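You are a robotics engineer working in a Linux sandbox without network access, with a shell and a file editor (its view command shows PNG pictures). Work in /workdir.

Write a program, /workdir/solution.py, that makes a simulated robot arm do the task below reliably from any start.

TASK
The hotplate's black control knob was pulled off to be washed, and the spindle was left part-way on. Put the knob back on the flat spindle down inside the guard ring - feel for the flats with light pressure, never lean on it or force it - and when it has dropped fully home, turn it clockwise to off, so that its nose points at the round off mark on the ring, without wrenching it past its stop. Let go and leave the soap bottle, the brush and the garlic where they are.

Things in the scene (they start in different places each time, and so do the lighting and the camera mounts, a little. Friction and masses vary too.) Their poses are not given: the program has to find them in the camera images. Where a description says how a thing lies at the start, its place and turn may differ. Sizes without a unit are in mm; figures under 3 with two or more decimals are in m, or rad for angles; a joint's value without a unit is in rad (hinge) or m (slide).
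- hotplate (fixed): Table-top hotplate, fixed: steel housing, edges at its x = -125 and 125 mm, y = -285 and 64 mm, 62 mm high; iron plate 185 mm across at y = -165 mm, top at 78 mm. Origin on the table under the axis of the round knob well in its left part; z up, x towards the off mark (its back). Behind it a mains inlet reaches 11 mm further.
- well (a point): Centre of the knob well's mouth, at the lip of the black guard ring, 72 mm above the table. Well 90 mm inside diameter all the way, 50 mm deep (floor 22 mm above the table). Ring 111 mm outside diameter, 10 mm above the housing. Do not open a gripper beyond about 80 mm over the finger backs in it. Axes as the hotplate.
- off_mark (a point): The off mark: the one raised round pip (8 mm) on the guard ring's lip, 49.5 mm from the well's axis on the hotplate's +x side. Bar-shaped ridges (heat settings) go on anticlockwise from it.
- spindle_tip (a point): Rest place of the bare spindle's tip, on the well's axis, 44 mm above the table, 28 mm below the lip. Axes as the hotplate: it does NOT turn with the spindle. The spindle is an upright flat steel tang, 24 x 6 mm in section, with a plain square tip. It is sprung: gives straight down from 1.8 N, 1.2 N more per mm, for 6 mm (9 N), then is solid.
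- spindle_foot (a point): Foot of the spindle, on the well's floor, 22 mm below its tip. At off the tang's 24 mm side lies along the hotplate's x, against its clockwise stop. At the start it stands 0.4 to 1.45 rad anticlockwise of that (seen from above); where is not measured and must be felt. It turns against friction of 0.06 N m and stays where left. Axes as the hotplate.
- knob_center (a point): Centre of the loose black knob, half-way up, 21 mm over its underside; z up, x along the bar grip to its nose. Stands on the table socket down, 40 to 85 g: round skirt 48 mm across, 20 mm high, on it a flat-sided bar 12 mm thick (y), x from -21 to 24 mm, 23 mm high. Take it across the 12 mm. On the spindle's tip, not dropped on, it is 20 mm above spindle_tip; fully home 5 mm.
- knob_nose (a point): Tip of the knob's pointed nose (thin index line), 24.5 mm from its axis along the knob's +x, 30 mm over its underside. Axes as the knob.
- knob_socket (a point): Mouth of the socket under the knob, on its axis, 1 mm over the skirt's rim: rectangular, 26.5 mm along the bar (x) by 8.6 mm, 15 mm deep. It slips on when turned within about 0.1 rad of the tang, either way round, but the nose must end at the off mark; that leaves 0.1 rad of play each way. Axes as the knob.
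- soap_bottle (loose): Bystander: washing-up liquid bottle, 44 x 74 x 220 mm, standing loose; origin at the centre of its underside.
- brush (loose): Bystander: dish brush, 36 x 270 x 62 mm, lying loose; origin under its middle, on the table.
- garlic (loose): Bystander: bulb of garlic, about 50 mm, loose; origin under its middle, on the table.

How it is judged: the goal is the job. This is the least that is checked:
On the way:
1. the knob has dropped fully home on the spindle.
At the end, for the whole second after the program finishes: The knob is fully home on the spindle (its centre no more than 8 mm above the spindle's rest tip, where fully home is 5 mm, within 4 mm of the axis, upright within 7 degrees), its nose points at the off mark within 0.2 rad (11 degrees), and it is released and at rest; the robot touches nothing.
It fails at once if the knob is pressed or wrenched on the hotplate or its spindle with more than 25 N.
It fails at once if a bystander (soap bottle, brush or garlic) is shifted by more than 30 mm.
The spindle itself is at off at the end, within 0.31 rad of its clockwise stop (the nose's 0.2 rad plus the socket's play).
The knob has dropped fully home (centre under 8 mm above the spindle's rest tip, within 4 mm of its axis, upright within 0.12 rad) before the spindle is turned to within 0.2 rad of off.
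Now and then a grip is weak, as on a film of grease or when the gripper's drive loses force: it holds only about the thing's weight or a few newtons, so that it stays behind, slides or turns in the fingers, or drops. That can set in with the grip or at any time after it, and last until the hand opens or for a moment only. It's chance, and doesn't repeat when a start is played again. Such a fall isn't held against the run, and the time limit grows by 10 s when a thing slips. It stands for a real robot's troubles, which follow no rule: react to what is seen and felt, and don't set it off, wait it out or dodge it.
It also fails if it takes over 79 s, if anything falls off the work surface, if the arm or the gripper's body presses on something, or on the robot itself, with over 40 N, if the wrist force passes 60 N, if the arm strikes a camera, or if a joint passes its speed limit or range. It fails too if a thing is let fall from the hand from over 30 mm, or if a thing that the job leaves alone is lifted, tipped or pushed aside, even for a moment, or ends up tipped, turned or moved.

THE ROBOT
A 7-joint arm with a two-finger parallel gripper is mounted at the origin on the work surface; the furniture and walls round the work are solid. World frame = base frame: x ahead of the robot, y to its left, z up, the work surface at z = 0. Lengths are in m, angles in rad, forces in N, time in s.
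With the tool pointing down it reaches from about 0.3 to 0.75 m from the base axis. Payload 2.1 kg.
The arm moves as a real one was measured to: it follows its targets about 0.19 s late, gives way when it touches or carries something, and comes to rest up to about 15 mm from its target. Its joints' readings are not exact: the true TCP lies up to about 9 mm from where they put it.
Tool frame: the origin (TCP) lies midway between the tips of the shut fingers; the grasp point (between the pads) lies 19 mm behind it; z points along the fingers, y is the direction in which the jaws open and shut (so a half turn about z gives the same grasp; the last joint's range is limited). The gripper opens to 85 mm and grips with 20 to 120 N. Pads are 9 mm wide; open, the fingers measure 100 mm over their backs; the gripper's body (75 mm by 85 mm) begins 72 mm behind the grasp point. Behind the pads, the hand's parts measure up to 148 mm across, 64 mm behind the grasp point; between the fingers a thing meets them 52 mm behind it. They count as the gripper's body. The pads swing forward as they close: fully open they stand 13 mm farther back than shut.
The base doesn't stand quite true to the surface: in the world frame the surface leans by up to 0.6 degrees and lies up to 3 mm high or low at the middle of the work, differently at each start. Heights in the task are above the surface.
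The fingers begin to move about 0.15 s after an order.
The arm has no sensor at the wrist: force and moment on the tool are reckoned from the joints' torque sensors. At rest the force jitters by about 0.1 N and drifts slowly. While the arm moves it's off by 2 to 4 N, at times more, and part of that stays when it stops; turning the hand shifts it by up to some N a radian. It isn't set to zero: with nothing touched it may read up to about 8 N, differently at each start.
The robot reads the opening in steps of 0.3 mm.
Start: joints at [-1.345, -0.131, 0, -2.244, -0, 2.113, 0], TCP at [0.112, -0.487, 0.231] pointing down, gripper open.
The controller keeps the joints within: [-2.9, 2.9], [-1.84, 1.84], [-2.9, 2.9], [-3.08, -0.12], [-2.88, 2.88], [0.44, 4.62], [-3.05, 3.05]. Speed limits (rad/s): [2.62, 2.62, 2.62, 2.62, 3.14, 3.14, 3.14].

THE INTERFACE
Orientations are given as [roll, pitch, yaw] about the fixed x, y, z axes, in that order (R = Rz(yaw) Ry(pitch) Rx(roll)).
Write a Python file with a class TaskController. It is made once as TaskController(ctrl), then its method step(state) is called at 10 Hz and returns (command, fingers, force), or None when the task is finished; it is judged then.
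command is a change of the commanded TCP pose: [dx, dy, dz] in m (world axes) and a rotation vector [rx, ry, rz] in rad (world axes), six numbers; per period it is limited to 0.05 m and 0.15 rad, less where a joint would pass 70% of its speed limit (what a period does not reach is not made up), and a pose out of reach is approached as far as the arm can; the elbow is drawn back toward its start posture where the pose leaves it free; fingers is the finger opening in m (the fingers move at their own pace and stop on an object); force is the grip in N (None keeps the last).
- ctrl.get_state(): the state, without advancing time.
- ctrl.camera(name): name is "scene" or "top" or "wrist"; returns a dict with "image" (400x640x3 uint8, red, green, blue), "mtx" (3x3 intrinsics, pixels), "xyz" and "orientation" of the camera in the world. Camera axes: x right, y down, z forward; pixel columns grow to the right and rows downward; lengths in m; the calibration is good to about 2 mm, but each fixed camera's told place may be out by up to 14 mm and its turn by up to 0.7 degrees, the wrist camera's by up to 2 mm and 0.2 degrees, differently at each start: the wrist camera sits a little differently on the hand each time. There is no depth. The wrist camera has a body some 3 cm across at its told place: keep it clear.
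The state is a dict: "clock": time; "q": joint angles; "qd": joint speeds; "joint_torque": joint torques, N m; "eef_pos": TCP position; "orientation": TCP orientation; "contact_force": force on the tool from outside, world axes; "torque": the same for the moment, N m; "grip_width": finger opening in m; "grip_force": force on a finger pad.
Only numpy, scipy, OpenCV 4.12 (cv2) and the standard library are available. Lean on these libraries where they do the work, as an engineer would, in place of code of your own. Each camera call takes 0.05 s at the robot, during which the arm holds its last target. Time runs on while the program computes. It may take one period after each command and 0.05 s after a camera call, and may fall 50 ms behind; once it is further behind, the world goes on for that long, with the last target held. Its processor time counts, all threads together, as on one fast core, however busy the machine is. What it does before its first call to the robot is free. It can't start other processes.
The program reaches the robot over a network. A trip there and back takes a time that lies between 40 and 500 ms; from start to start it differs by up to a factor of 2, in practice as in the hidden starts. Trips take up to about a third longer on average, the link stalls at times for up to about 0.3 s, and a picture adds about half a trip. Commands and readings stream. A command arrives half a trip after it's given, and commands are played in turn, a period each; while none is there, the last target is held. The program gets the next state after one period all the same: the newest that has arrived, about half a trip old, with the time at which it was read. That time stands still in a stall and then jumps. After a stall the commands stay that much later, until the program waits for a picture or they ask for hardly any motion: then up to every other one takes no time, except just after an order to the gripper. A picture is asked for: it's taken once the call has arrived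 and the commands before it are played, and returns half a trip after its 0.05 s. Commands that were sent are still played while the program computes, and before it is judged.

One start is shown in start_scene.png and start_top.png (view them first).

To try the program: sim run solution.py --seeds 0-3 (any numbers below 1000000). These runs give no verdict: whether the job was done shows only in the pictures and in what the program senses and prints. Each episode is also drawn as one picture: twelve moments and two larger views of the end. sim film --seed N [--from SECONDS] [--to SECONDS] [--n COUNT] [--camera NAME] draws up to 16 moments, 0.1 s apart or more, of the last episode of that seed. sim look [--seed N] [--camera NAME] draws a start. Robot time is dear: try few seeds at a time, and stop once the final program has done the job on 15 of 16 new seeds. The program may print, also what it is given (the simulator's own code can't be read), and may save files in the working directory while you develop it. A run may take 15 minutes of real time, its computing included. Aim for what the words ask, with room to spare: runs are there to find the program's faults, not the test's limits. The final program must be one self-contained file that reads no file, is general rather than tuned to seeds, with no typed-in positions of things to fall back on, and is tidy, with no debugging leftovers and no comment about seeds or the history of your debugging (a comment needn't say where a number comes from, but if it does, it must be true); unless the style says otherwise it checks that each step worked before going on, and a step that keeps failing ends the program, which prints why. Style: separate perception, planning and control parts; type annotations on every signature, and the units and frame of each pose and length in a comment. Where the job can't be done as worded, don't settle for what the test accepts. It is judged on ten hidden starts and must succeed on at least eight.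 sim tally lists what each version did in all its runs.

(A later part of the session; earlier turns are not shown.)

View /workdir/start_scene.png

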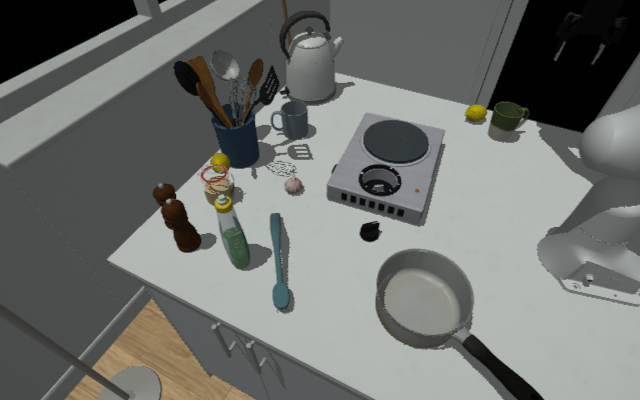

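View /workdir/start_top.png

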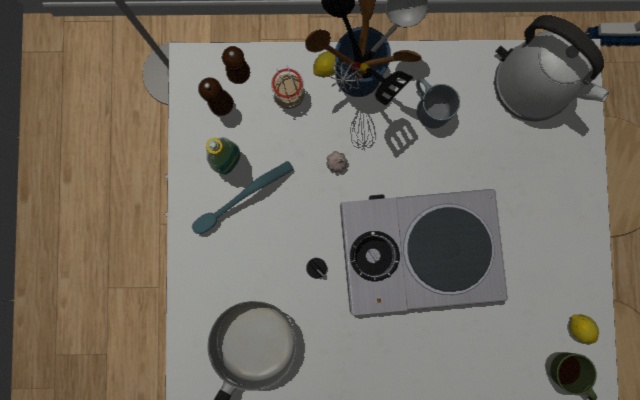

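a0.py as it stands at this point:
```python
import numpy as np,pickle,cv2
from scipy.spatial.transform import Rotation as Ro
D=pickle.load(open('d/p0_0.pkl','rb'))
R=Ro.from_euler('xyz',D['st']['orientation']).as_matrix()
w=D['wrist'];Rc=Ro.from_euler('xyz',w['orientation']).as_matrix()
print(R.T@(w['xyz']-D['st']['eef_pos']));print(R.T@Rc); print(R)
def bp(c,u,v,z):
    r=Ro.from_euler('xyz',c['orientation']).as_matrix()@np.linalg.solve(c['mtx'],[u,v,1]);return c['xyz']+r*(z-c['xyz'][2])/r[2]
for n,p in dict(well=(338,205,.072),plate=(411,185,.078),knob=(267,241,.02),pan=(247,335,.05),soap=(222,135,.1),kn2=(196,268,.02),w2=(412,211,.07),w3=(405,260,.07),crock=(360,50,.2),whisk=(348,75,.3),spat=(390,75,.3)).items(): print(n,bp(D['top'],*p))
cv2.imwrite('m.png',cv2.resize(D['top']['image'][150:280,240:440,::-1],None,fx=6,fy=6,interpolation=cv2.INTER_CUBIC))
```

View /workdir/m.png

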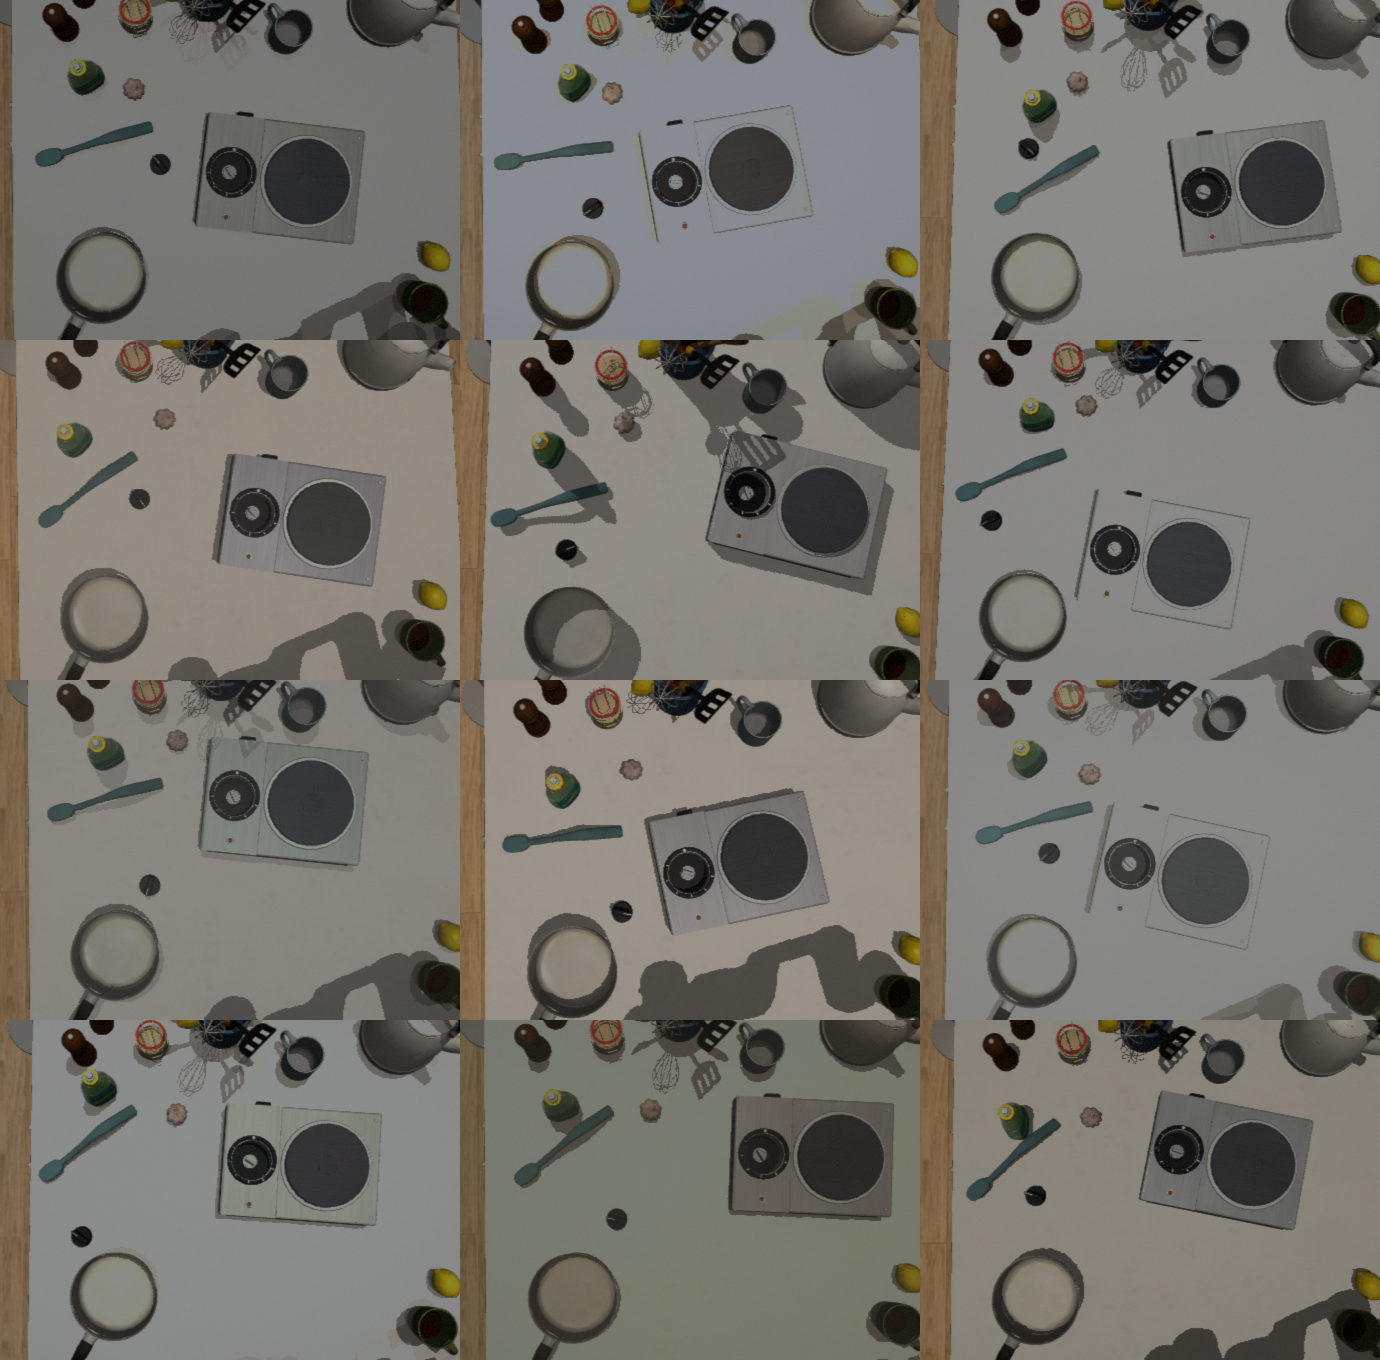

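```bash
cd /workdir; cat > per0.py <<'E'
import numpy as np,cv2
from scipy.spatial.transform import Rotation as Ro
class View:
    def __init__(s,c):
        s.rgb=c['image'];s.K=np.array(c['mtx']);s.p=np.array(c['xyz']);s.R=Ro.from_euler('xyz',c['orientation']).as_matrix()
        s.gray=s.rgb.astype(np.float32).mean(2)
    def project(s,P):
        q=(P-s.p)@s.R@s.K.T
        return (q[...,:2]/q[...,2:]).astype(np.float32)
    def sample(s,P,img=None):
        uv=s.project(P)
        return cv2.remap(s.gray if img is None else img,uv[...,0],uv[...,1],cv2.INTER_LINEAR,borderMode=cv2.BORDER_REPLICATE)
CELL=.002
XS=np.arange(.2,.85,CELL);YS=np.arange(-.45,.56,CELL)
def grid(z):
    X,Y=np.meshgrid(XS,YS,indexing='ij');return np.dstack([X,Y,np.full_like(X,z)])
def disc(v,z,r,gap=.004):
    L=np.log(v.sample(grid(z))+8);m=int(r/CELL)+6
    Lp=np.pad(L,m,mode='edge');h,w=L.shape;S=np.zeros_like(L)
    def sh(rr,a):
        i,j=int(round(rr*np.cos(a)/CELL))+m,int(round(rr*np.sin(a)/CELL))+m
        return Lp[i:i+h,j:j+w]
    for a in np.arange(32)*np.pi/16: S+=np.clip(sh(r+gap,a)-sh(r-gap,a),-.3,.3)
    return cv2.GaussianBlur(S/32/.3,(0,0),1)
def peak(S):
    i,j=np.unravel_index(S.argmax(),S.shape);return np.array([XS[i],YS[j]]),S[i,j]
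def find(v):
    G=grid(0)[...,:2]
    pl,s1=peak(disc(v,.078,.0925))
    well,s2=peak(disc(v,.072,.0555)*(abs(np.linalg.norm(G-pl,axis=2)-.165)<.012))
    d=well-pl;yaw=np.arctan2(-d[0],d[1])
    S=disc(v,.02,.024)*(np.linalg.norm(G,axis=2)<.78)
    k,s3=peak(S);_,s4=peak(S*(np.linalg.norm(G-k,axis=2)>.03))
    return well,yaw,k,(s1,s2,s3,s4,_)
if __name__=='__main__':
    import pickle,time
    c=pickle.load(open('d/p0_0.pkl','rb'))['top']
    for i in [1,2,3,4,5,6]+list(range(9,21)):
        c['image']=cv2.imread(f'pics/look_{i}.png')[...,::-1].copy();t=time.time()
        w,y,k,s=find(View(c));print(i,w.round(3),round(y,2),k.round(3),np.round(s[:4],2),s[4],round(time.time()-t,2))
E
python3 per0.py
cat > p1b.py <<'E'
import pickle
class TaskController:
    def __init__(s, ctrl):
        s.c=ctrl; s.g=s.run(); s.log=[]; s.pics=[]; s.w=.032
    def step(s, st):
        s.st=st
        d=next(s.g,None)
        if d is None:
            pickle.dump((s.log,s.pics),open('d/p1_%.3f.pkl'%s.key,'wb'));return None
        s.log.append((st,s.p.copy(),s.yaw))
        return d,s.w,40
    def go(s,p,yaw,T,hold=0,lin=False):
        p0,y0=s.p.copy(),s.yaw;n=int(T*10)
        for i in range(1,n+1):
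            u=i/n
            if not lin:u=.5-.5*np.cos(np.pi*u)
            q=p0+(np.array(p)-p0)*u;y=y0+(yaw-y0)*u
            d=np.r_[q-s.p,0,0,y-s.yaw];s.p,s.yaw=q,y
            yield d
        for i in range(int(hold*10)): yield np.zeros(6)
    def pic(s,n): s.pics.append((n,s.c.camera('wrist'),s.c.get_state()))
    def run(s):
        s.p=s.st['eef_pos'].copy();s.yaw=s.st['orientation'][2]
        t=s.c.camera('top');s.pics.append(('top',t,s.st));s.pics.append(('scene',s.c.camera('scene'),s.st))
        w,y,k,_=find(View(t));s.key=w[0]
        yield from s.go([*w,.2],y+.9,2.5,.8);s.pic('w20')
        yield from s.go([*w,.12],y+.9,1,.8);s.pic('w12')
        yield from s.go([*w,.08],y+.9,1,.8);s.pic('w8')
        for ax in range(3):
            e=np.eye(3)[ax]*.01
            yield from s.go(s.p+e,s.yaw,1.5,.5,True)
            yield from s.go(s.p-e,s.yaw,1.5,.5,True)
        yield from s.go([*w,.08],y,1,.8);s.pic('w8b')
        yield from s.go([*w,.14],y,.8)
        yield from s.go([*k,.14],0,1.5,.8);s.pic('k14')
        yield from s.go([*k,.07],0,1,.8);s.pic('k7')
        yield from s.go([*k,.07],1.5,1.5,.8);s.pic('k7b')
        yield from s.go([*k,.07],-1.5,3.2,.8);s.pic('k7c')
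        yield np.zeros(6)
E
sed '/^if __name__/,$d' per0.py > p1.py; cat p1b.py >> p1.py; sim run p1.py --seeds 1; ls d
```

```text
1 [0.556 0.098] 0.22 [0.478 0.258] [0.91 0.93 0.99 0.81] [0.724 0.162] 0.06
2 [0.536 0.034] -0.19 [0.48  0.284] [0.82 0.95 0.99 0.71] [0.668 0.168] 0.05
3 [ 0.54  -0.064] 0.04 [0.422 0.3  ] [0.82 0.92 0.98 0.92] [0.72 0.19] 0.05
4 [ 0.472 -0.012] -0.21 [0.422 0.416] [0.94 0.96 0.98 0.84] [0.682 0.166] 0.05
5 [0.5   0.082] -0.11 [0.448 0.246] [0.81 0.91 0.98 0.91] [0.72  0.188] 0.05
6 [ 0.432 -0.044] -0.1 [0.492 0.2  ] [0.89 0.95 0.98 0.84] [0.68  0.144] 0.05
9 [0.496 0.028] -0.15 [0.516 0.182] [0.89 0.95 0.98 0.88] [0.686 0.238] 0.05
10 [0.476 0.06 ] 0.15 [0.418 0.244] [0.88 0.93 0.98 0.88] [0.676 0.198] 0.05
11 [ 0.45 -0.09] 0.11 [0.552 0.296] [0.91 0.95 0.98 0.88] [0.7   0.186] 0.05
12 [0.332 0.462] -0.33 [0.528 0.228] [0.58 0.03 0.98 0.92] [0.706 0.17 ] 0.05
13 [ 0.536 -0.098] -0.26 [0.416 0.304] [0.96 0.94 0.99 0.81] [0.678 0.154] 0.05
14 [0.416 0.108] -0.2 [0.482 0.382] [0.85 0.91 0.98 0.93] [0.736 0.164] 0.05
15 [0.618 0.018] -0.12 [0.424 0.208] [0.94 0.95 0.98 0.92] [0.746 0.14 ] 0.05
16 [0.452 0.034] 0.18 [0.366 0.18 ] [0.96 0.95 0.99 0.91] [0.682 0.154] 0.05
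17 [0.472 0.074] -0.24 [0.496 0.252] [0.95 0.95 0.98 0.82] [0.672 0.158] 0.05
18 [ 0.564 -0.018] -0.1 [0.402 0.36 ] [0.83 0.93 0.99 0.88] [0.672 0.142] 0.05
19 [ 0.574 -0.13 ] -0.06 [0.438 0.192] [0.95 0.95 0.98 0.86] [0.68  0.112] 0.05
20 [ 0.586 -0.034] -0.21 [0.492 0.282] [0.74 0.91 0.98 0.91] [0.664 0.156] 0.05
seed 1: ran (35.25 s)
  peaks (forces smoothed over 0.04 s; joint_speed as a share of its limit): {'wrist_N': 1.02, 'joint_speed': 0.46}
seed 1 drawn, picture: /workdir/pics/film_2_1.png
1 run
p0_0.pkl
p1_0.556.pkl
```

```bash
cd /workdir; cat > a1.py <<'E'
import numpy as np,pickle,cv2
log,pics=pickle.load(open('d/p1_0.556.pkl','rb'))
I=[p[1]['image'][...,::-1] for p in pics[2:]]
cv2.imwrite('m.png',np.vstack([np.hstack(I[i:i+2]) for i in (0,2,4,6)]))
np.set_printoptions(precision=2,suppress=True,linewidth=200)
from scipy.spatial.transform import Rotation as Ro
for i,(st,p,y) in enumerate(log):
    e=(Ro.from_euler('xyz',st['orientation'])*Ro.from_euler('xyz',[np.pi,0,y]).inv()).as_rotvec()
    if i>15 and (i%2==0): print(i,round(st['clock'],2),p*1e3,round(y,2),(st['eef_pos']-p)*1e3,e*1e2,st['contact_force'],st['torque'])
E
python3 a1.py
```

View /workdir/m.png

```text
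16 1.93 [452.9  -37.66 206.95] 0.55 [-100.49 -132.4     7.09] [ -1.06   1.85 -59.07] [ 2.76  2.86 -0.7 ] [ 0.14 -0.01  0.28]
18 2.12 [495.8   18.79 204.06] 0.79 [ -98.01 -117.26    7.94] [ -2.32   0.28 -53.37] [ 0.11  2.48 -1.23] [0.13 0.17 0.18]
20 2.33 [528.53  61.85 201.85] 0.97 [-82.86 -90.45   8.67] [ -1.04  -0.54 -43.48] [ 1.13  3.15 -1.29] [0.1  0.16 0.19]
22 2.52 [549.02  88.82 200.47] 1.09 [-64.6  -65.85   6.86] [ -0.6   -0.25 -32.67] [-0.58  3.89 -1.2 ] [0.08 0.17 0.28]
24 2.73 [556.  98. 200.] 1.12 [-36.36 -32.72   2.63] [  0.03  -0.29 -18.28] [-2.03  4.44 -1.99] [0.02 0.22 0.37]
26 2.93 [556.  98. 200.] 1.12 [-13.41  -6.24  -1.76] [ 0.81 -0.61 -7.59] [-2.07  4.45 -0.54] [0.08 0.12 0.36]
28 3.13 [556.  98. 200.] 1.12 [-3.61  3.17 -4.25] [ 1.37 -0.72 -3.81] [-1.63  4.77 -1.13] [0.01 0.18 0.37]
30 3.33 [556.  98. 200.] 1.12 [-1.34  1.58 -4.08] [ 1.29 -0.89 -3.22] [-2.88  4.06 -1.06] [-0.04  0.23  0.41]
32 3.53 [556.  98. 200.] 1.12 [-0.75  0.81 -4.01] [ 1.07 -0.97 -3.05] [-1.89  4.99 -1.18] [-0.02  0.21  0.4 ]
34 3.92 [556.    98.   192.36] 1.12 [-0.51  0.58  3.26] [ 0.7  -0.99 -2.88] [-2.    5.45 -1.73] [-0.02  0.24  0.44]
36 4.12 [556.    98.   172.36] 1.12 [-0.49  0.35 23.13] [ 0.62 -0.98 -2.87] [-2.22  5.35 -2.26] [-0.05  0.27  0.44]
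38 4.33 [556.    98.   147.64] 1.12 [-1.67  0.02 43.16] [ 0.53 -0.15 -2.9 ] [-3.1   4.69 -0.52] [0.01 0.2  0.45]
40 4.53 [556.    98.   127.64] 1.12 [-3.77  0.58 45.16] [ 0.81  1.26 -2.88] [-1.7   4.45 -1.77] [-0.07  0.23  0.36]
42 4.72 [556.  98. 120.] 1.12 [-4.19  0.71 26.55] [ 1.06  1.75 -2.59] [-1.86  4.28 -1.62] [-0.02  0.18  0.35]
44 4.92 [556.  98. 120.] 1.12 [-4.45  0.71  5.77] [ 1.17  2.1  -2.34] [-2.26  3.25 -1.95] [-0.05  0.19  0.32]
46 5.12 [556.  98. 120.] 1.12 [-4.15  0.8  -1.37] [ 1.12  2.2  -2.32] [-1.33  4.6  -0.04] [0.09 0.07 0.35]
48 5.33 [556.  98. 120.] 1.12 [-3.68  0.6  -1.65] [ 0.84  2.02 -2.26] [-1.49  5.25  0.62] [0.12 0.06 0.4 ]
50 5.53 [556.  98. 120.] 1.12 [-3.53  0.15 -1.91] [ 0.57  1.96 -2.24] [-1.63  4.47  0.5 ] [0.11 0.06 0.36]
52 5.9 [556.    98.   116.18] 1.12 [-3.33 -0.62  1.53] [ 0.14  1.88 -2.22] [-2.54  4.07  0.24] [0.08 0.1  0.39]
54 6.11 [556.    98.   106.18] 1.12 [-3.19 -0.78 11.48] [ 0.05  1.84 -2.22] [-2.72  4.26 -0.09] [0.06 0.13 0.4 ]
56 6.31 [556.    98.    93.82] 1.12 [-2.83 -1.25 22.52] [-0.07  1.57 -2.25] [-3.41  4.42 -0.59] [0.02 0.2  0.46]
58 6.51 [556.    98.    83.82] 1.12 [-3.38 -1.19 23.76] [-0.05  1.46 -2.23] [-0.31  3.28 -0.39] [0.01 0.1  0.21]
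60 6.71 [556.  98.  80.] 1.12 [-3.85 -1.02 14.26] [ 0.06  1.61 -2.25] [-2.79  4.44 -0.47] [0.06 0.14 0.42]
62 6.91 [556.  98.  80.] 1.12 [-3.8  -0.97  3.71] [ 0.1   1.76 -2.29] [-1.38  3.99 -1.6 ] [-0.01  0.16  0.31]
64 7.1 [556.  98.  80.] 1.12 [-3.55 -1.14 -0.01] [-0.01  1.79 -2.28] [-0.98  3.02 -0.95] [0.01 0.11 0.23]
66 7.31 [556.  98.  80.] 1.12 [-3.32 -1.37 -0.12] [-0.19  1.69 -2.24] [-1.76  3.33 -0.37] [0.01 0.13 0.29]
68 7.51 [556.  98.  80.] 1.12 [-3.23 -1.65 -0.19] [-0.36  1.65 -2.22] [-2.47  3.28 -0.32] [0.03 0.14 0.33]
70 7.89 [557.33  98.    80.  ] 1.12 [-4.46 -2.14 -0.31] [-0.63  1.6  -2.19] [-1.4   3.31 -0.13] [0.06 0.09 0.28]
72 8.1 [558.67  98.    80.  ] 1.12 [-5.75 -2.27 -0.33] [-0.69  1.58 -2.18] [-1.46  3.32  0.36] [0.09 0.07 0.28]
74 8.3 [560.  98.  80.] 1.12 [-6.9  -2.77 -0.36] [-0.8   1.53 -2.22] [-1.68  3.5   0.31] [0.09 0.09 0.31]
76 8.5 [561.33  98.    80.  ] 1.12 [-8.06 -3.18 -0.38] [-0.93  1.47 -2.24] [-1.76  3.78  0.24] [0.09 0.1  0.33]
78 8.7 [562.67  98.    80.  ] 1.12 [-9.23 -3.57 -0.39] [-1.04  1.42 -2.26] [-2.44  3.8   0.04] [0.08 0.12 0.35]
80 8.9 [564.  98.  80.] 1.12 [-10.06  -3.95  -0.12] [-1.14  1.32 -2.23] [-2.66  4.08  0.45] [0.11 0.1  0.4 ]
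82 9.1 [565.33  98.    80.  ] 1.12 [-10.17  -4.16   0.52] [-1.19  1.12 -2.2 ] [-2.    3.46 -0.98] [0.   0.17 0.31]
84 9.3 [566.  98.  80.] 1.12 [-9.38 -4.14  0.61] [-1.18  1.   -2.2 ] [-2.2   4.65 -0.82] [0.05 0.18 0.4 ]
86 9.5 [566.  98.  80.] 1.12 [-7.85 -4.1   0.41] [-1.15  0.91 -2.2 ] [-1.63  3.57 -0.8 ] [0.03 0.15 0.3 ]
88 9.69 [566.  98.  80.] 1.12 [-7.04 -4.05  0.2 ] [-1.13  0.87 -2.2 ] [-1.47  4.49 -0.25] [0.09 0.1  0.34]
90 9.9 [564.67  98.    80.  ] 1.12 [-5.61 -3.99  0.13] [-1.13  0.88 -2.19] [-2.37  4.32 -0.12] [0.09 0.13 0.39]
92 10.1 [563.33  98.    80.  ] 1.12 [-4.28 -3.93  0.13] [-1.13  0.88 -2.19] [-2.4   4.21 -0.35] [0.08 0.14 0.37]
94 10.3 [562.  98.  80.] 1.12 [-2.98 -3.71  0.12] [-1.12  0.88 -2.19] [-1.94  3.98 -0.45] [0.05 0.13 0.34]
96 10.5 [560.67  98.    80.  ] 1.12 [-1.72 -3.45  0.09] [-1.12  0.89 -2.19] [-1.57  4.23  0.14] [0.1  0.09 0.33]
98 10.69 [559.33  98.    80.  ] 1.12 [-0.43 -3.22  0.09] [-1.11  0.89 -2.18] [-1.5   4.06 -0.47] [0.06 0.13 0.31]
100 10.89 [558.  98.  80.] 1.12 [ 0.86 -2.99  0.07] [-1.11  0.9  -2.18] [-0.89  4.11 -0.31] [0.08 0.09 0.28]
102 11.1 [556.67  98.    80.  ] 1.12 [ 1.83 -2.8  -0.18] [-1.12  0.96 -2.18] [-0.92  4.4  -1.04] [0.03 0.14 0.31]
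104 11.29 [556.  98.  80.] 1.12 [ 1.48 -2.73 -0.93] [-1.15  1.14 -2.18] [-1.14  2.54 -1.45] [-0.04  0.17  0.23]
106 11.5 [556.  98.  80.] 1.12 [ 0.32 -2.68 -1.77] [-1.19  1.35 -2.17] [-0.45  3.05 -0.65] [0.02 0.1  0.19]
108 11.7 [556.  98.  80.] 1.12 [-0.18 -2.67 -2.14] [-1.21  1.44 -2.16] [-0.73  3.   -1.22] [-0.01  0.14  0.21]
110 11.9 [556.    99.33  80.  ] 1.12 [-0.17 -4.04 -2.14] [-1.2   1.44 -2.17] [-0.74  3.01 -1.37] [-0.03  0.14  0.2 ]
112 12.1 [556.   100.67  80.  ] 1.12 [-0.2  -5.2  -2.15] [-1.2   1.44 -2.16] [-0.74  2.62 -1.13] [-0.02  0.14  0.2 ]
114 12.3 [556. 102.  80.] 1.12 [-0.41 -5.35 -2.14] [-1.17  1.45 -2.  ] [-1.23  3.32 -0.06] [0.05 0.09 0.26]
116 12.5 [556.   103.33  80.  ] 1.12 [-0.67 -5.26 -2.15] [-1.14  1.45 -1.8 ] [-1.78  3.55  0.18] [0.09 0.09 0.3 ]
118 12.7 [556.   104.67  80.  ] 1.12 [-0.89 -5.37 -2.15] [-1.12  1.46 -1.63] [-2.29  4.39  0.58] [0.13 0.09 0.39]
120 12.9 [556. 106.  80.] 1.12 [-1.11 -5.48 -2.17] [-1.1   1.47 -1.47] [-1.58  4.31 -0.69] [0.05 0.14 0.33]
122 13.09 [556.   107.33  80.  ] 1.12 [-1.32 -5.63 -2.16] [-1.07  1.47 -1.31] [-1.37  3.75 -0.75] [0.04 0.13 0.29]
124 13.29 [556. 108.  80.] 1.12 [-1.56 -5.04 -2.15] [-1.04  1.47 -1.13] [-1.54  3.77 -0.4 ] [0.04 0.11 0.3 ]
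126 13.5 [556. 108.  80.] 1.12 [-1.82 -3.77 -2.17] [-1.02  1.48 -0.95] [-1.22  4.19  0.37] [0.12 0.06 0.31]
128 13.7 [556. 108.  80.] 1.12 [-1.91 -3.22 -2.16] [-1.01  1.48 -0.89] [-1.1   3.88 -0.71] [0.04 0.11 0.27]
130 13.9 [556.   106.67  80.  ] 1.12 [-1.88 -2.04 -2.16] [-1.02  1.48 -0.93] [-1.16  4.34 -1.21] [0.02 0.16 0.31]
132 14.1 [556.   105.33  80.  ] 1.12 [-1.84 -0.96 -2.18] [-1.03  1.48 -0.98] [-1.48  4.45 -1.18] [0.03 0.15 0.31]
134 14.3 [556. 104.  80.] 1.12 [-1.63 -0.72 -2.18] [-1.08  1.47 -1.17] [-1.74  4.3  -1.39] [0.01 0.19 0.35]
136 14.5 [556.   102.67  80.  ] 1.12 [-1.41 -0.61 -2.18] [-1.13  1.46 -1.37] [-2.57  4.59 -1.94] [-0.    0.23  0.42]
138 14.7 [556.   101.33  80.  ] 1.12 [-1.22 -0.38 -2.2 ] [-1.17  1.46 -1.55] [-1.57  4.96 -1.43] [0.02 0.18 0.38]
140 14.89 [556. 100.  80.] 1.12 [-1.03 -0.08 -2.2 ] [-1.22  1.45 -1.72] [-2.02  5.28 -1.67] [0.03 0.19 0.42]
142 15.1 [556.    98.67  80.  ] 1.12 [-0.82  0.11 -2.2 ] [-1.27  1.44 -1.9 ] [-2.31  3.33 -0.78] [0.03 0.16 0.34]
144 15.3 [556.  98.  80.] 1.12 [-0.64 -0.3  -2.21] [-1.31  1.44 -2.06] [-2.37  4.21 -2.05] [-0.02  0.22  0.37]
146 15.5 [556.  98.  80.] 1.12 [-0.44 -1.4  -2.21] [-1.34  1.43 -2.1 ] [-1.25  3.43 -1.71] [-0.02  0.17  0.28]
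148 15.7 [556.  98.  80.] 1.12 [-0.37 -1.89 -2.22] [-1.35  1.44 -2.1 ] [-2.1   3.39 -2.17] [-0.04  0.23  0.33]
150 15.9 [556.    98.    81.33] 1.12 [-0.36 -1.89 -3.55] [-1.35  1.43 -2.1 ] [-2.23  3.71 -2.16] [-0.04  0.24  0.35]
152 16.1 [556.    98.    82.67] 1.12 [-0.36 -1.89 -4.89] [-1.34  1.44 -2.1 ] [-2.3   3.59 -1.95] [-0.04  0.24  0.34]
154 16.3 [556.  98.  84.] 1.12 [-0.36 -1.88 -6.22] [-1.34  1.44 -2.1 ] [-2.49  3.66 -2.18] [-0.04  0.24  0.35]
156 16.5 [556.    98.    85.33] 1.12 [-0.37 -1.88 -7.56] [-1.34  1.44 -2.1 ] [-2.47  3.58 -2.09] [-0.04  0.23  0.35]
158 16.7 [556.    98.    86.67] 1.12 [-0.31 -1.87 -8.76] [-1.34  1.41 -2.1 ] [-3.05  3.44 -1.82] [-0.04  0.23  0.37]
160 16.9 [556.  98.  88.] 1.12 [ 0.13 -1.8  -9.1 ] [-1.31  1.24 -2.1 ] [-2.32  3.79 -1.99] [-0.03  0.23  0.36]
162 17.1 [556.    98.    89.33] 1.12 [ 0.75 -1.7  -9.03] [-1.26  1.   -2.11] [-2.53  3.98 -1.5 ] [-0.01  0.22  0.37]
164 17.29 [556.  98.  90.] 1.12 [ 1.29 -1.6  -8.49] [-1.22  0.79 -2.11] [-2.48  4.11 -1.05] [0.04 0.19 0.38]
166 17.5 [556.  98.  90.] 1.12 [ 1.83 -1.51 -7.25] [-1.18  0.57 -2.11] [-1.58  3.96 -1.77] [-0.02  0.21  0.32]
168 17.7 [556.  98.  90.] 1.12 [ 2.11 -1.47 -6.6 ] [-1.16  0.46 -2.11] [-2.    4.53 -1.92] [-0.01  0.22  0.38]
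170 17.9 [556.    98.    88.67] 1.12 [ 2.11 -1.46 -5.26] [-1.16  0.46 -2.11] [-2.    4.65 -1.82] [-0.    0.21  0.39]
172 18.1 [556.    98.    87.33] 1.12 [ 2.11 -1.45 -3.92] [-1.16  0.46 -2.11] [-1.97  4.66 -1.72] [0.01 0.22 0.39]
174 18.3 [556.  98.  86.] 1.12 [ 2.11 -1.46 -2.59] [-1.16  0.46 -2.11] [-2.03  4.53 -1.61] [0.01 0.21 0.38]
176 18.5 [556.    98.    84.67] 1.12 [ 2.11 -1.44 -1.26] [-1.16  0.46 -2.11] [-2.22  4.42 -1.56] [0.01 0.22 0.39]
178 18.7 [556.    98.    83.33] 1.12 [ 1.8  -1.51 -0.16] [-1.17  0.52 -2.11] [-1.56  4.5  -1.4 ] [0.01 0.19 0.35]
180 18.9 [556.  98.  82.] 1.12 [ 1.   -1.65  0.56] [-1.2   0.67 -2.11] [-1.31  3.1  -1.22] [-0.02  0.17  0.25]
182 19.1 [556.    98.    80.67] 1.12 [ 0.18 -1.8   1.26] [-1.22  0.82 -2.11] [-1.12  2.66 -1.35] [-0.04  0.17  0.21]
184 19.3 [556.  98.  80.] 1.12 [-0.61 -1.95  1.33] [-1.25  0.97 -2.11] [-0.87  2.88 -1.39] [-0.02  0.16  0.2 ]
186 19.5 [556.  98.  80.] 1.12 [-1.38 -2.07  0.75] [-1.28  1.11 -2.11] [-0.86  2.48 -0.93] [-0.02  0.14  0.17]
188 19.7 [556.  98.  80.] 1.12 [-1.73 -2.15  0.48] [-1.29  1.18 -2.11] [-1.26  2.58 -1.14] [-0.01  0.16  0.22]
190 19.9 [556.  98.  80.] 1.04 [-1.74 -2.14  0.47] [-1.24  1.24  6.49] [-1.33  2.62 -1.46] [-0.03  0.17  0.22]
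192 20.1 [556.  98.  80.] 0.81 [-1.73 -2.2   0.47] [-0.9   1.38 28.57] [-1.59  3.27 -1.91] [-0.04  0.21  0.26]
194 20.3 [556.  98.  80.] 0.53 [-1.45 -4.    0.45] [-0.43  1.45 46.46] [-1.25  4.07 -2.59] [-0.04  0.23  0.33]
196 20.5 [556.  98.  80.] 0.31 [-1.38 -4.36  0.49] [-0.42  1.45 47.1 ] [-0.4   3.57 -0.8 ] [0.05 0.12 0.28]
198 20.7 [556.  98.  80.] 0.22 [-1.47 -3.55  0.62] [-0.63  1.37 29.9 ] [0.14 3.56 0.03] [0.12 0.04 0.26]
200 20.9 [556.  98.  80.] 0.22 [-1.51 -3.24  0.75] [-0.87  1.26  9.9 ] [ 1.45  2.25 -2.19] [0.08 0.18 0.2 ]
202 21.1 [556.  98.  80.] 0.22 [-1.51 -3.27  0.77] [-0.97  1.21  2.01] [ 1.77  1.14 -1.41] [0.07 0.1  0.1 ]
204 21.3 [556.  98.  80.] 0.22 [-1.52 -3.27  0.76] [-0.98  1.21  0.44] [ 2.08  2.3  -1.68] [0.09 0.11 0.19]
206 21.5 [556.  98.  80.] 0.22 [-1.52 -3.26  0.76] [-0.98  1.21  0.11] [ 1.52  2.22 -1.08] [0.1 0.1 0.2]
208 21.88 [556.    98.    88.79] 0.22 [-1.52 -3.26 -8.02] [-0.98  1.2  -0.06] [ 2.    2.39 -1.09] [0.09 0.07 0.2 ]
210 22.09 [556.  98. 110.] 0.22 [ -1.52  -3.26 -29.24] [-0.98  1.2  -0.1 ] [ 1.81  2.27 -1.1 ] [0.09 0.07 0.19]
212 22.29 [556.    98.   131.21] 0.22 [ -0.05  -2.91 -47.57] [-0.86  0.69 -0.2 ] [ 1.05  2.23 -1.59] [0.09 0.11 0.2 ]
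214 22.49 [556.  98. 140.] 0.22 [  3.98  -1.54 -38.85] [-0.38 -0.61 -0.33] [ 1.23  2.51 -0.38] [0.09 0.04 0.21]
216 22.69 [552.63 104.92 140.  ] 0.21 [  8.04  -7.22 -15.37] [ 0.08 -1.07  0.54] [ 2.59  2.7  -1.47] [0.1  0.18 0.24]
218 22.89 [543.1  124.47 140.  ] 0.19 [ 16.61 -25.73  -4.6 ] [ 0.35 -1.31  3.05] [ 1.92  3.14 -0.42] [0.07 0.09 0.29]
220 23.09 [529.05 153.28 140.  ] 0.15 [ 28.34 -46.4   -4.63] [ 0.57 -1.04  5.65] [ 1.44  2.95 -0.68] [0.05 0.06 0.3 ]
222 23.29 [512.92 186.36 140.  ] 0.1 [ 37.03 -58.86  -6.62] [ 0.99 -0.43  7.28] [ 2.    1.23 -0.57] [0.   0.03 0.16]
224 23.48 [497.5 218.  140. ] 0.06 [ 38.42 -59.98  -7.44] [1.28 0.24 7.94] [ 0.61  1.26 -0.71] [0.04 0.07 0.11]
226 23.69 [485.45 242.72 140.  ] 0.02 [ 31.87 -48.08  -6.49] [1.29 0.62 6.87] [ 2.95  1.1  -2.05] [0.08 0.11 0.11]
228 23.89 [478.85 256.25 140.  ] 0.0 [ 21.68 -30.47  -5.74] [1.19 0.83 4.59] [ 2.12  2.14 -1.62] [0.12 0.13 0.19]
230 24.09 [478. 258. 140.] 0.0 [10.21 -9.43 -5.62] [1.08 0.95 1.57] [ 0.71  1.32 -2.02] [0.12 0.18 0.07]
232 24.29 [478. 258. 140.] 0.0 [ 4.32  1.56 -5.7 ] [ 1.    0.98 -0.2 ] [ 1.4   2.17 -0.98] [0.12 0.06 0.18]
234 24.49 [478. 258. 140.] 0.0 [ 3.71  2.68 -5.69] [ 0.99  0.98 -0.71] [ 1.25  2.17 -1.84] [0.13 0.15 0.19]
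236 24.69 [478. 258. 140.] 0.0 [ 3.71  2.69 -5.69] [ 0.99  0.98 -0.78] [ 1.72  1.88 -1.75] [0.09 0.1  0.2 ]
238 24.89 [478.   258.   138.29] 0.0 [ 3.72  2.68 -3.97] [ 0.99  0.98 -0.78] [ 1.59  1.84 -1.35] [0.11 0.09 0.19]
240 25.27 [478.   258.   125.57] 0.0 [3.76 2.6  8.74] [ 0.98  0.98 -0.8 ] [ 1.93  2.07 -1.06] [0.11 0.05 0.22]
242 25.48 [478. 258. 105.] 0.0 [ 2.15  1.58 27.7 ] [ 0.77  1.3  -0.81] [ 2.11  2.45 -1.25] [0.13 0.06 0.24]
244 25.68 [478.   258.    84.43] 0.0 [-2.19 -0.93 40.5 ] [ 0.45  1.81 -0.86] [ 2.96  2.8  -0.79] [0.13 0.04 0.3 ]
246 25.88 [478.   258.    71.71] 0.0 [-3.96 -1.7  35.31] [ 0.52  1.83 -0.93] [ 1.66  2.34 -0.75] [0.11 0.05 0.22]
248 26.08 [478. 258.  70.] 0.0 [-4.55 -1.98 14.01] [ 0.44  2.11 -0.96] [ 1.02  0.6  -1.39] [0.06 0.06 0.08]
250 26.27 [478. 258.  70.] 0.0 [-4.37 -1.87  1.02] [ 0.36  2.32 -0.98] [ 2.8   0.92 -1.36] [0.08 0.   0.14]
252 26.48 [478. 258.  70.] 0.0 [-4.1  -1.75 -1.22] [ 0.34  2.27 -0.98] [ 2.13  1.26 -1.54] [0.1  0.08 0.15]
254 26.68 [478. 258.  70.] 0.0 [-3.95 -1.7  -1.18] [ 0.32  2.2  -0.95] [ 2.29  1.11 -1.29] [0.09 0.05 0.14]
256 26.88 [478. 258.  70.] 0.02 [-3.91 -1.78 -1.2 ] [ 0.26  2.18 -2.59] [ 2.28  0.8  -1.43] [0.08 0.05 0.12]
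258 27.27 [478. 258.  70.] 0.14 [-3.87 -1.86 -1.21] [  0.07   2.16 -15.26] [ 2.35  0.85 -1.81] [0.08 0.09 0.12]
260 27.48 [478. 258.  70.] 0.37 [-3.88 -1.8  -1.21] [ -0.35   2.01 -36.2 ] [ 1.66  0.12 -1.69] [0.07 0.1  0.02]
262 27.68 [478. 258.  70.] 0.67 [-3.58 -2.3  -1.21] [ -0.76   1.74 -52.71] [ 1.99  1.27 -0.43] [ 0.07 -0.01  0.13]
264 27.87 [478. 258.  70.] 0.98 [-4.03 -1.29 -1.14] [ -0.99   1.52 -61.68] [ 1.49  3.36 -1.37] [0.11 0.09 0.25]
266 28.07 [478. 258.  70.] 1.25 [-4.26 -0.64 -0.94] [ -0.94   1.5  -59.15] [ 0.21  3.26 -1.22] [0.07 0.13 0.24]
268 28.27 [478. 258.  70.] 1.44 [-3.82 -1.09 -0.63] [ -0.76   1.52 -48.24] [-1.06  2.71 -0.67] [0.03 0.12 0.25]
270 28.48 [478. 258.  70.] 1.5 [-3.58 -1.16 -0.32] [ -0.51   1.57 -29.26] [-1.63  3.77 -0.49] [0.04 0.12 0.31]
272 28.68 [478. 258.  70.] 1.5 [-3.53 -1.06 -0.15] [ -0.3    1.6  -12.35] [-2.74  3.66 -2.1 ] [-0.1   0.2   0.33]
274 28.88 [478. 258.  70.] 1.5 [-3.54 -1.05 -0.15] [-0.24  1.62 -6.02] [-2.96  4.44 -1.98] [-0.08  0.18  0.37]
276 29.07 [478. 258.  70.] 1.5 [-3.54 -1.05 -0.14] [-0.23  1.62 -4.73] [-2.04  4.89 -1.6 ] [-0.05  0.15  0.3 ]
278 29.27 [478. 258.  70.] 1.5 [-3.53 -1.05 -0.14] [-0.23  1.62 -4.42] [-1.92  5.24 -1.97] [-0.06  0.16  0.3 ]
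280 29.67 [478. 258.  70.] 1.47 [-3.14 -1.87 -0.24] [-0.32  1.58 -1.36] [-1.84  4.75 -1.17] [-0.01  0.13  0.29]
282 29.86 [478. 258.  70.] 1.39 [-3.08 -2.04 -0.29] [-0.32  1.56  7.18] [-1.95  4.33 -1.25] [-0.02  0.14  0.28]
284 30.06 [478. 258.  70.] 1.25 [-2.29 -3.71 -0.47] [-0.49  1.51 19.17] [-3.92  3.21 -0.27] [0.02 0.16 0.41]
286 30.27 [478. 258.  70.] 1.06 [-1.74 -4.98 -0.71] [-0.83  1.43 29.21] [-2.13  4.85 -1.83] [-0.04  0.18  0.36]
288 30.47 [478. 258.  70.] 0.83 [-1.8  -5.16 -0.95] [-1.    1.46 38.  ] [-1.84  5.5  -1.55] [0.03 0.19 0.4 ]
290 30.67 [478. 258.  70.] 0.57 [-1.84 -5.16 -1.13] [-1.    1.5  45.16] [-1.61  5.33 -1.18] [0.09 0.16 0.43]
292 30.87 [478. 258.  70.] 0.29 [-1.77 -5.24 -1.22] [-1.    1.52 50.5 ] [-0.6   3.23 -1.28] [0.05 0.16 0.27]
294 31.06 [478. 258.  70.] 0.0 [-1.75 -5.29 -1.24] [-1.01  1.54 54.98] [ 0.37  4.07 -2.18] [0.09 0.21 0.32]
296 31.27 [478. 258.  70.] -0.29 [-1.68 -5.31 -1.13] [-1.05  1.52 55.09] [ 1.31  2.27 -0.67] [0.1  0.06 0.2 ]
298 31.47 [478. 258.  70.] -0.57 [-1.57 -5.28 -0.92] [-1.09  1.46 54.16] [ 1.88  1.56 -0.39] [ 0.1  -0.01  0.17]
300 31.66 [478. 258.  70.] -0.83 [-1.42 -5.22 -0.63] [-1.12  1.38 52.29] [ 1.68  1.68 -1.7 ] [0.18 0.07 0.2 ]
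302 31.87 [478. 258.  70.] -1.06 [-1.26 -5.12 -0.28] [-1.16  1.26 46.02] [ 0.83 -0.   -1.22] [0.13 0.03 0.05]
304 32.06 [478. 258.  70.] -1.25 [-1.13 -5.    0.04] [-1.19  1.15 40.14] [ 1.4  -0.87 -0.47] [ 0.06 -0.04  0.08]
306 32.27 [478. 258.  70.] -1.39 [-1.01 -4.86  0.33] [-1.22  1.03 30.68] [ 0.54 -3.11 -0.57] [ 0.02 -0.03 -0.01]
308 32.47 [478. 258.  70.] -1.47 [-0.95 -4.76  0.51] [-1.24  0.93 21.01] [ 0.33 -2.92 -0.71] [ 0.03 -0.06  0.02]
310 32.67 [478. 258.  70.] -1.5 [-0.94 -4.72  0.55] [-1.28  0.85 10.48] [ 0.55 -2.53 -0.92] [ 0.05 -0.07  0.07]
312 32.86 [478. 258.  70.] -1.5 [-0.95 -4.72  0.55] [-1.31  0.8   2.56] [ 0.2  -3.71 -1.3 ] [ 0.06 -0.08  0.07]
314 33.07 [478. 258.  70.] -1.5 [-0.96 -4.74  0.54] [-1.33  0.78 -0.67] [-0.96 -3.31 -0.44] [-0.02 -0.04 -0.02]
316 33.27 [478. 258.  70.] -1.5 [-0.99 -4.74  0.52] [-1.33  0.78 -1.35] [-0.86 -3.59 -1.08] [ 0.01 -0.05 -0.01]
318 33.46 [478. 258.  70.] -1.5 [-1.47 -3.93  0.43] [-1.26  0.84 -1.51] [-1.12 -3.81 -1.43] [ 0.05 -0.06 -0.01]
```

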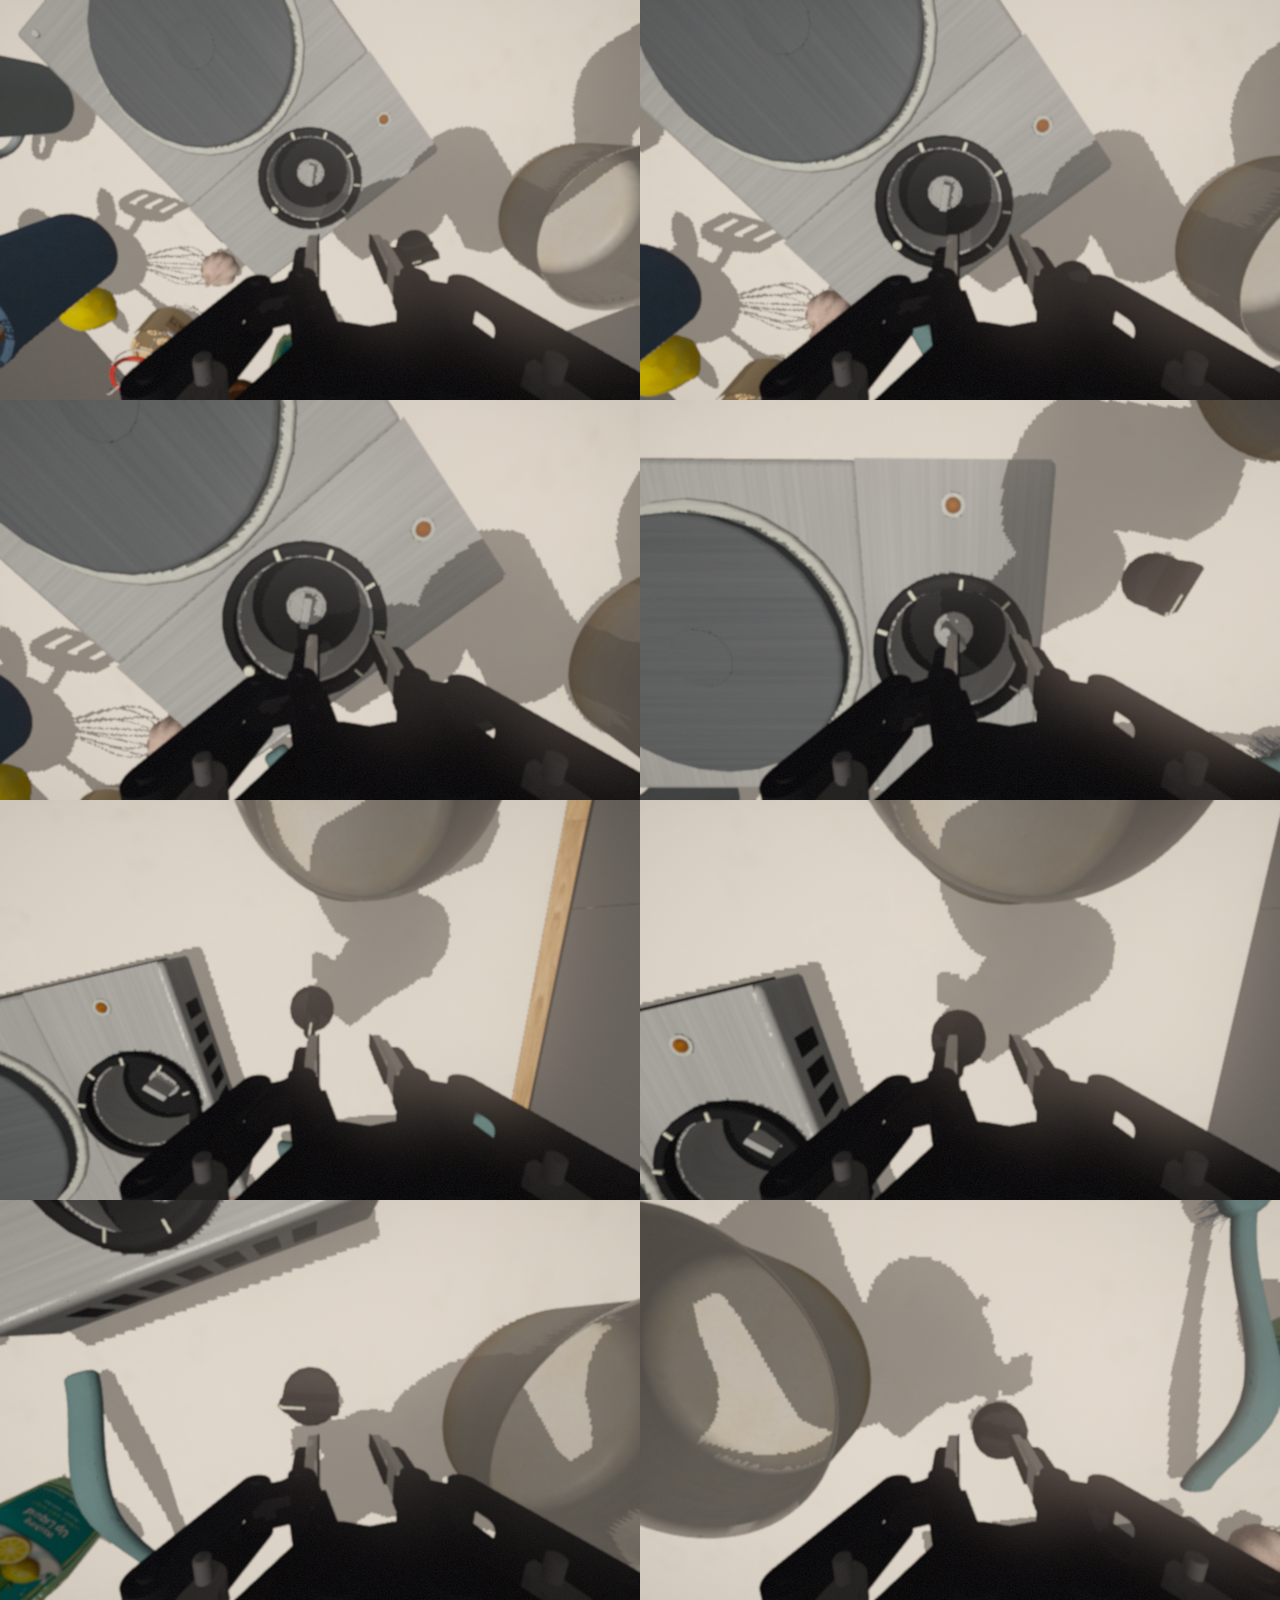

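```bash
cd /workdir; cat > a2.py <<'E'
import numpy as np,pickle,cv2
log,pics=pickle.load(open('d/p1_0.556.pkl','rb'))
P={p[0]:p[1]['image'][...,::-1] for p in pics}
def c(n,u,v,r=45): 
    a=cv2.resize(P[n][v-r:v+r,u-r:u+r],(450,450),interpolation=cv2.INTER_CUBIC);return (255*(a/255)**.7).astype('u1')
I=[c('w20',310,175),c('w12',305,192),c('w8',305,207),c('k14',160,285),c('k7',120,340),c('w8b',522,183,50),c('k14',312,210),c('k7b',310,197),c('w20',415,247)]
cv2.imwrite('m.png',np.vstack([np.hstack(I[i:i+3]) for i in (0,3,6)]))
from per0 import *
from scipy.optimize import least_squares
from scipy.ndimage import gaussian_filter1d
def edges(v,c,r,span):
    a=np.arange(120)*np.pi/60;D=np.c_[np.cos(a),np.sin(a),0*a];s=np.linspace(-span,span,61)
    Q=c+D[:,None]*(r+s)[None,:,None];g=gaussian_filter1d(v.sample(Q),2,axis=1,order=1,mode='nearest')
    k=g[:,1:-1].argmax(1)+1;i=np.arange(120);y0,y1,y2=g[i,k-1],g[i,k],g[i,k+1]
    o=np.clip(.5*(y0-y2)/(y0-2*y1+y2-1e-9),-1,1)
    E=c+D*(r+s[k]+o*(s[1]-s[0]))[:,None];return E[y1>.3*np.percentile(y1,75)]
for n,cam,st in pics[2:8]:
    v=View(cam);G=grid(.072);S=disc(v,.072,.0555)*(np.linalg.norm(G[...,:2]-[.556,.098],axis=2)<.03);c0=np.r_[peak(S)[0],.072]
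    for sp in (.006,.003,.002):
        d=edges(v,c0,.0555,sp)-v.p
        f=lambda c:(np.linalg.norm((v.p+d*((c[2]-v.p[2])/d[:,2:]))[:,:2]-c[:2],axis=1)-.0555)*1e3
        r=least_squares(f,c0,loss='cauchy',f_scale=.3);c0=r.x
    print(n,(c0*1e3).round(2),np.median(abs(r.fun)).round(2),len(d),(v.p*1e3).round())
E
python3 a2.py
```

View /workdir/m.png

```text
w20 [574.28  74.56  69.37] 0.24 117 [535.  23. 367.]
w12 [573.7   76.19  71.18] 0.19 110 [538.  23. 290.]
w8 [573.37  77.1   71.92] 0.15 89 [538.  22. 253.]
w8b [572.32  76.39  72.64] 0.36 85 [488.  62. 254.]
k14 [565.09  87.58  88.03] 0.65 84 [409. 242. 307.]
k7 [553.97 104.93  98.25] 0.47 57 [403. 238. 242.]
```

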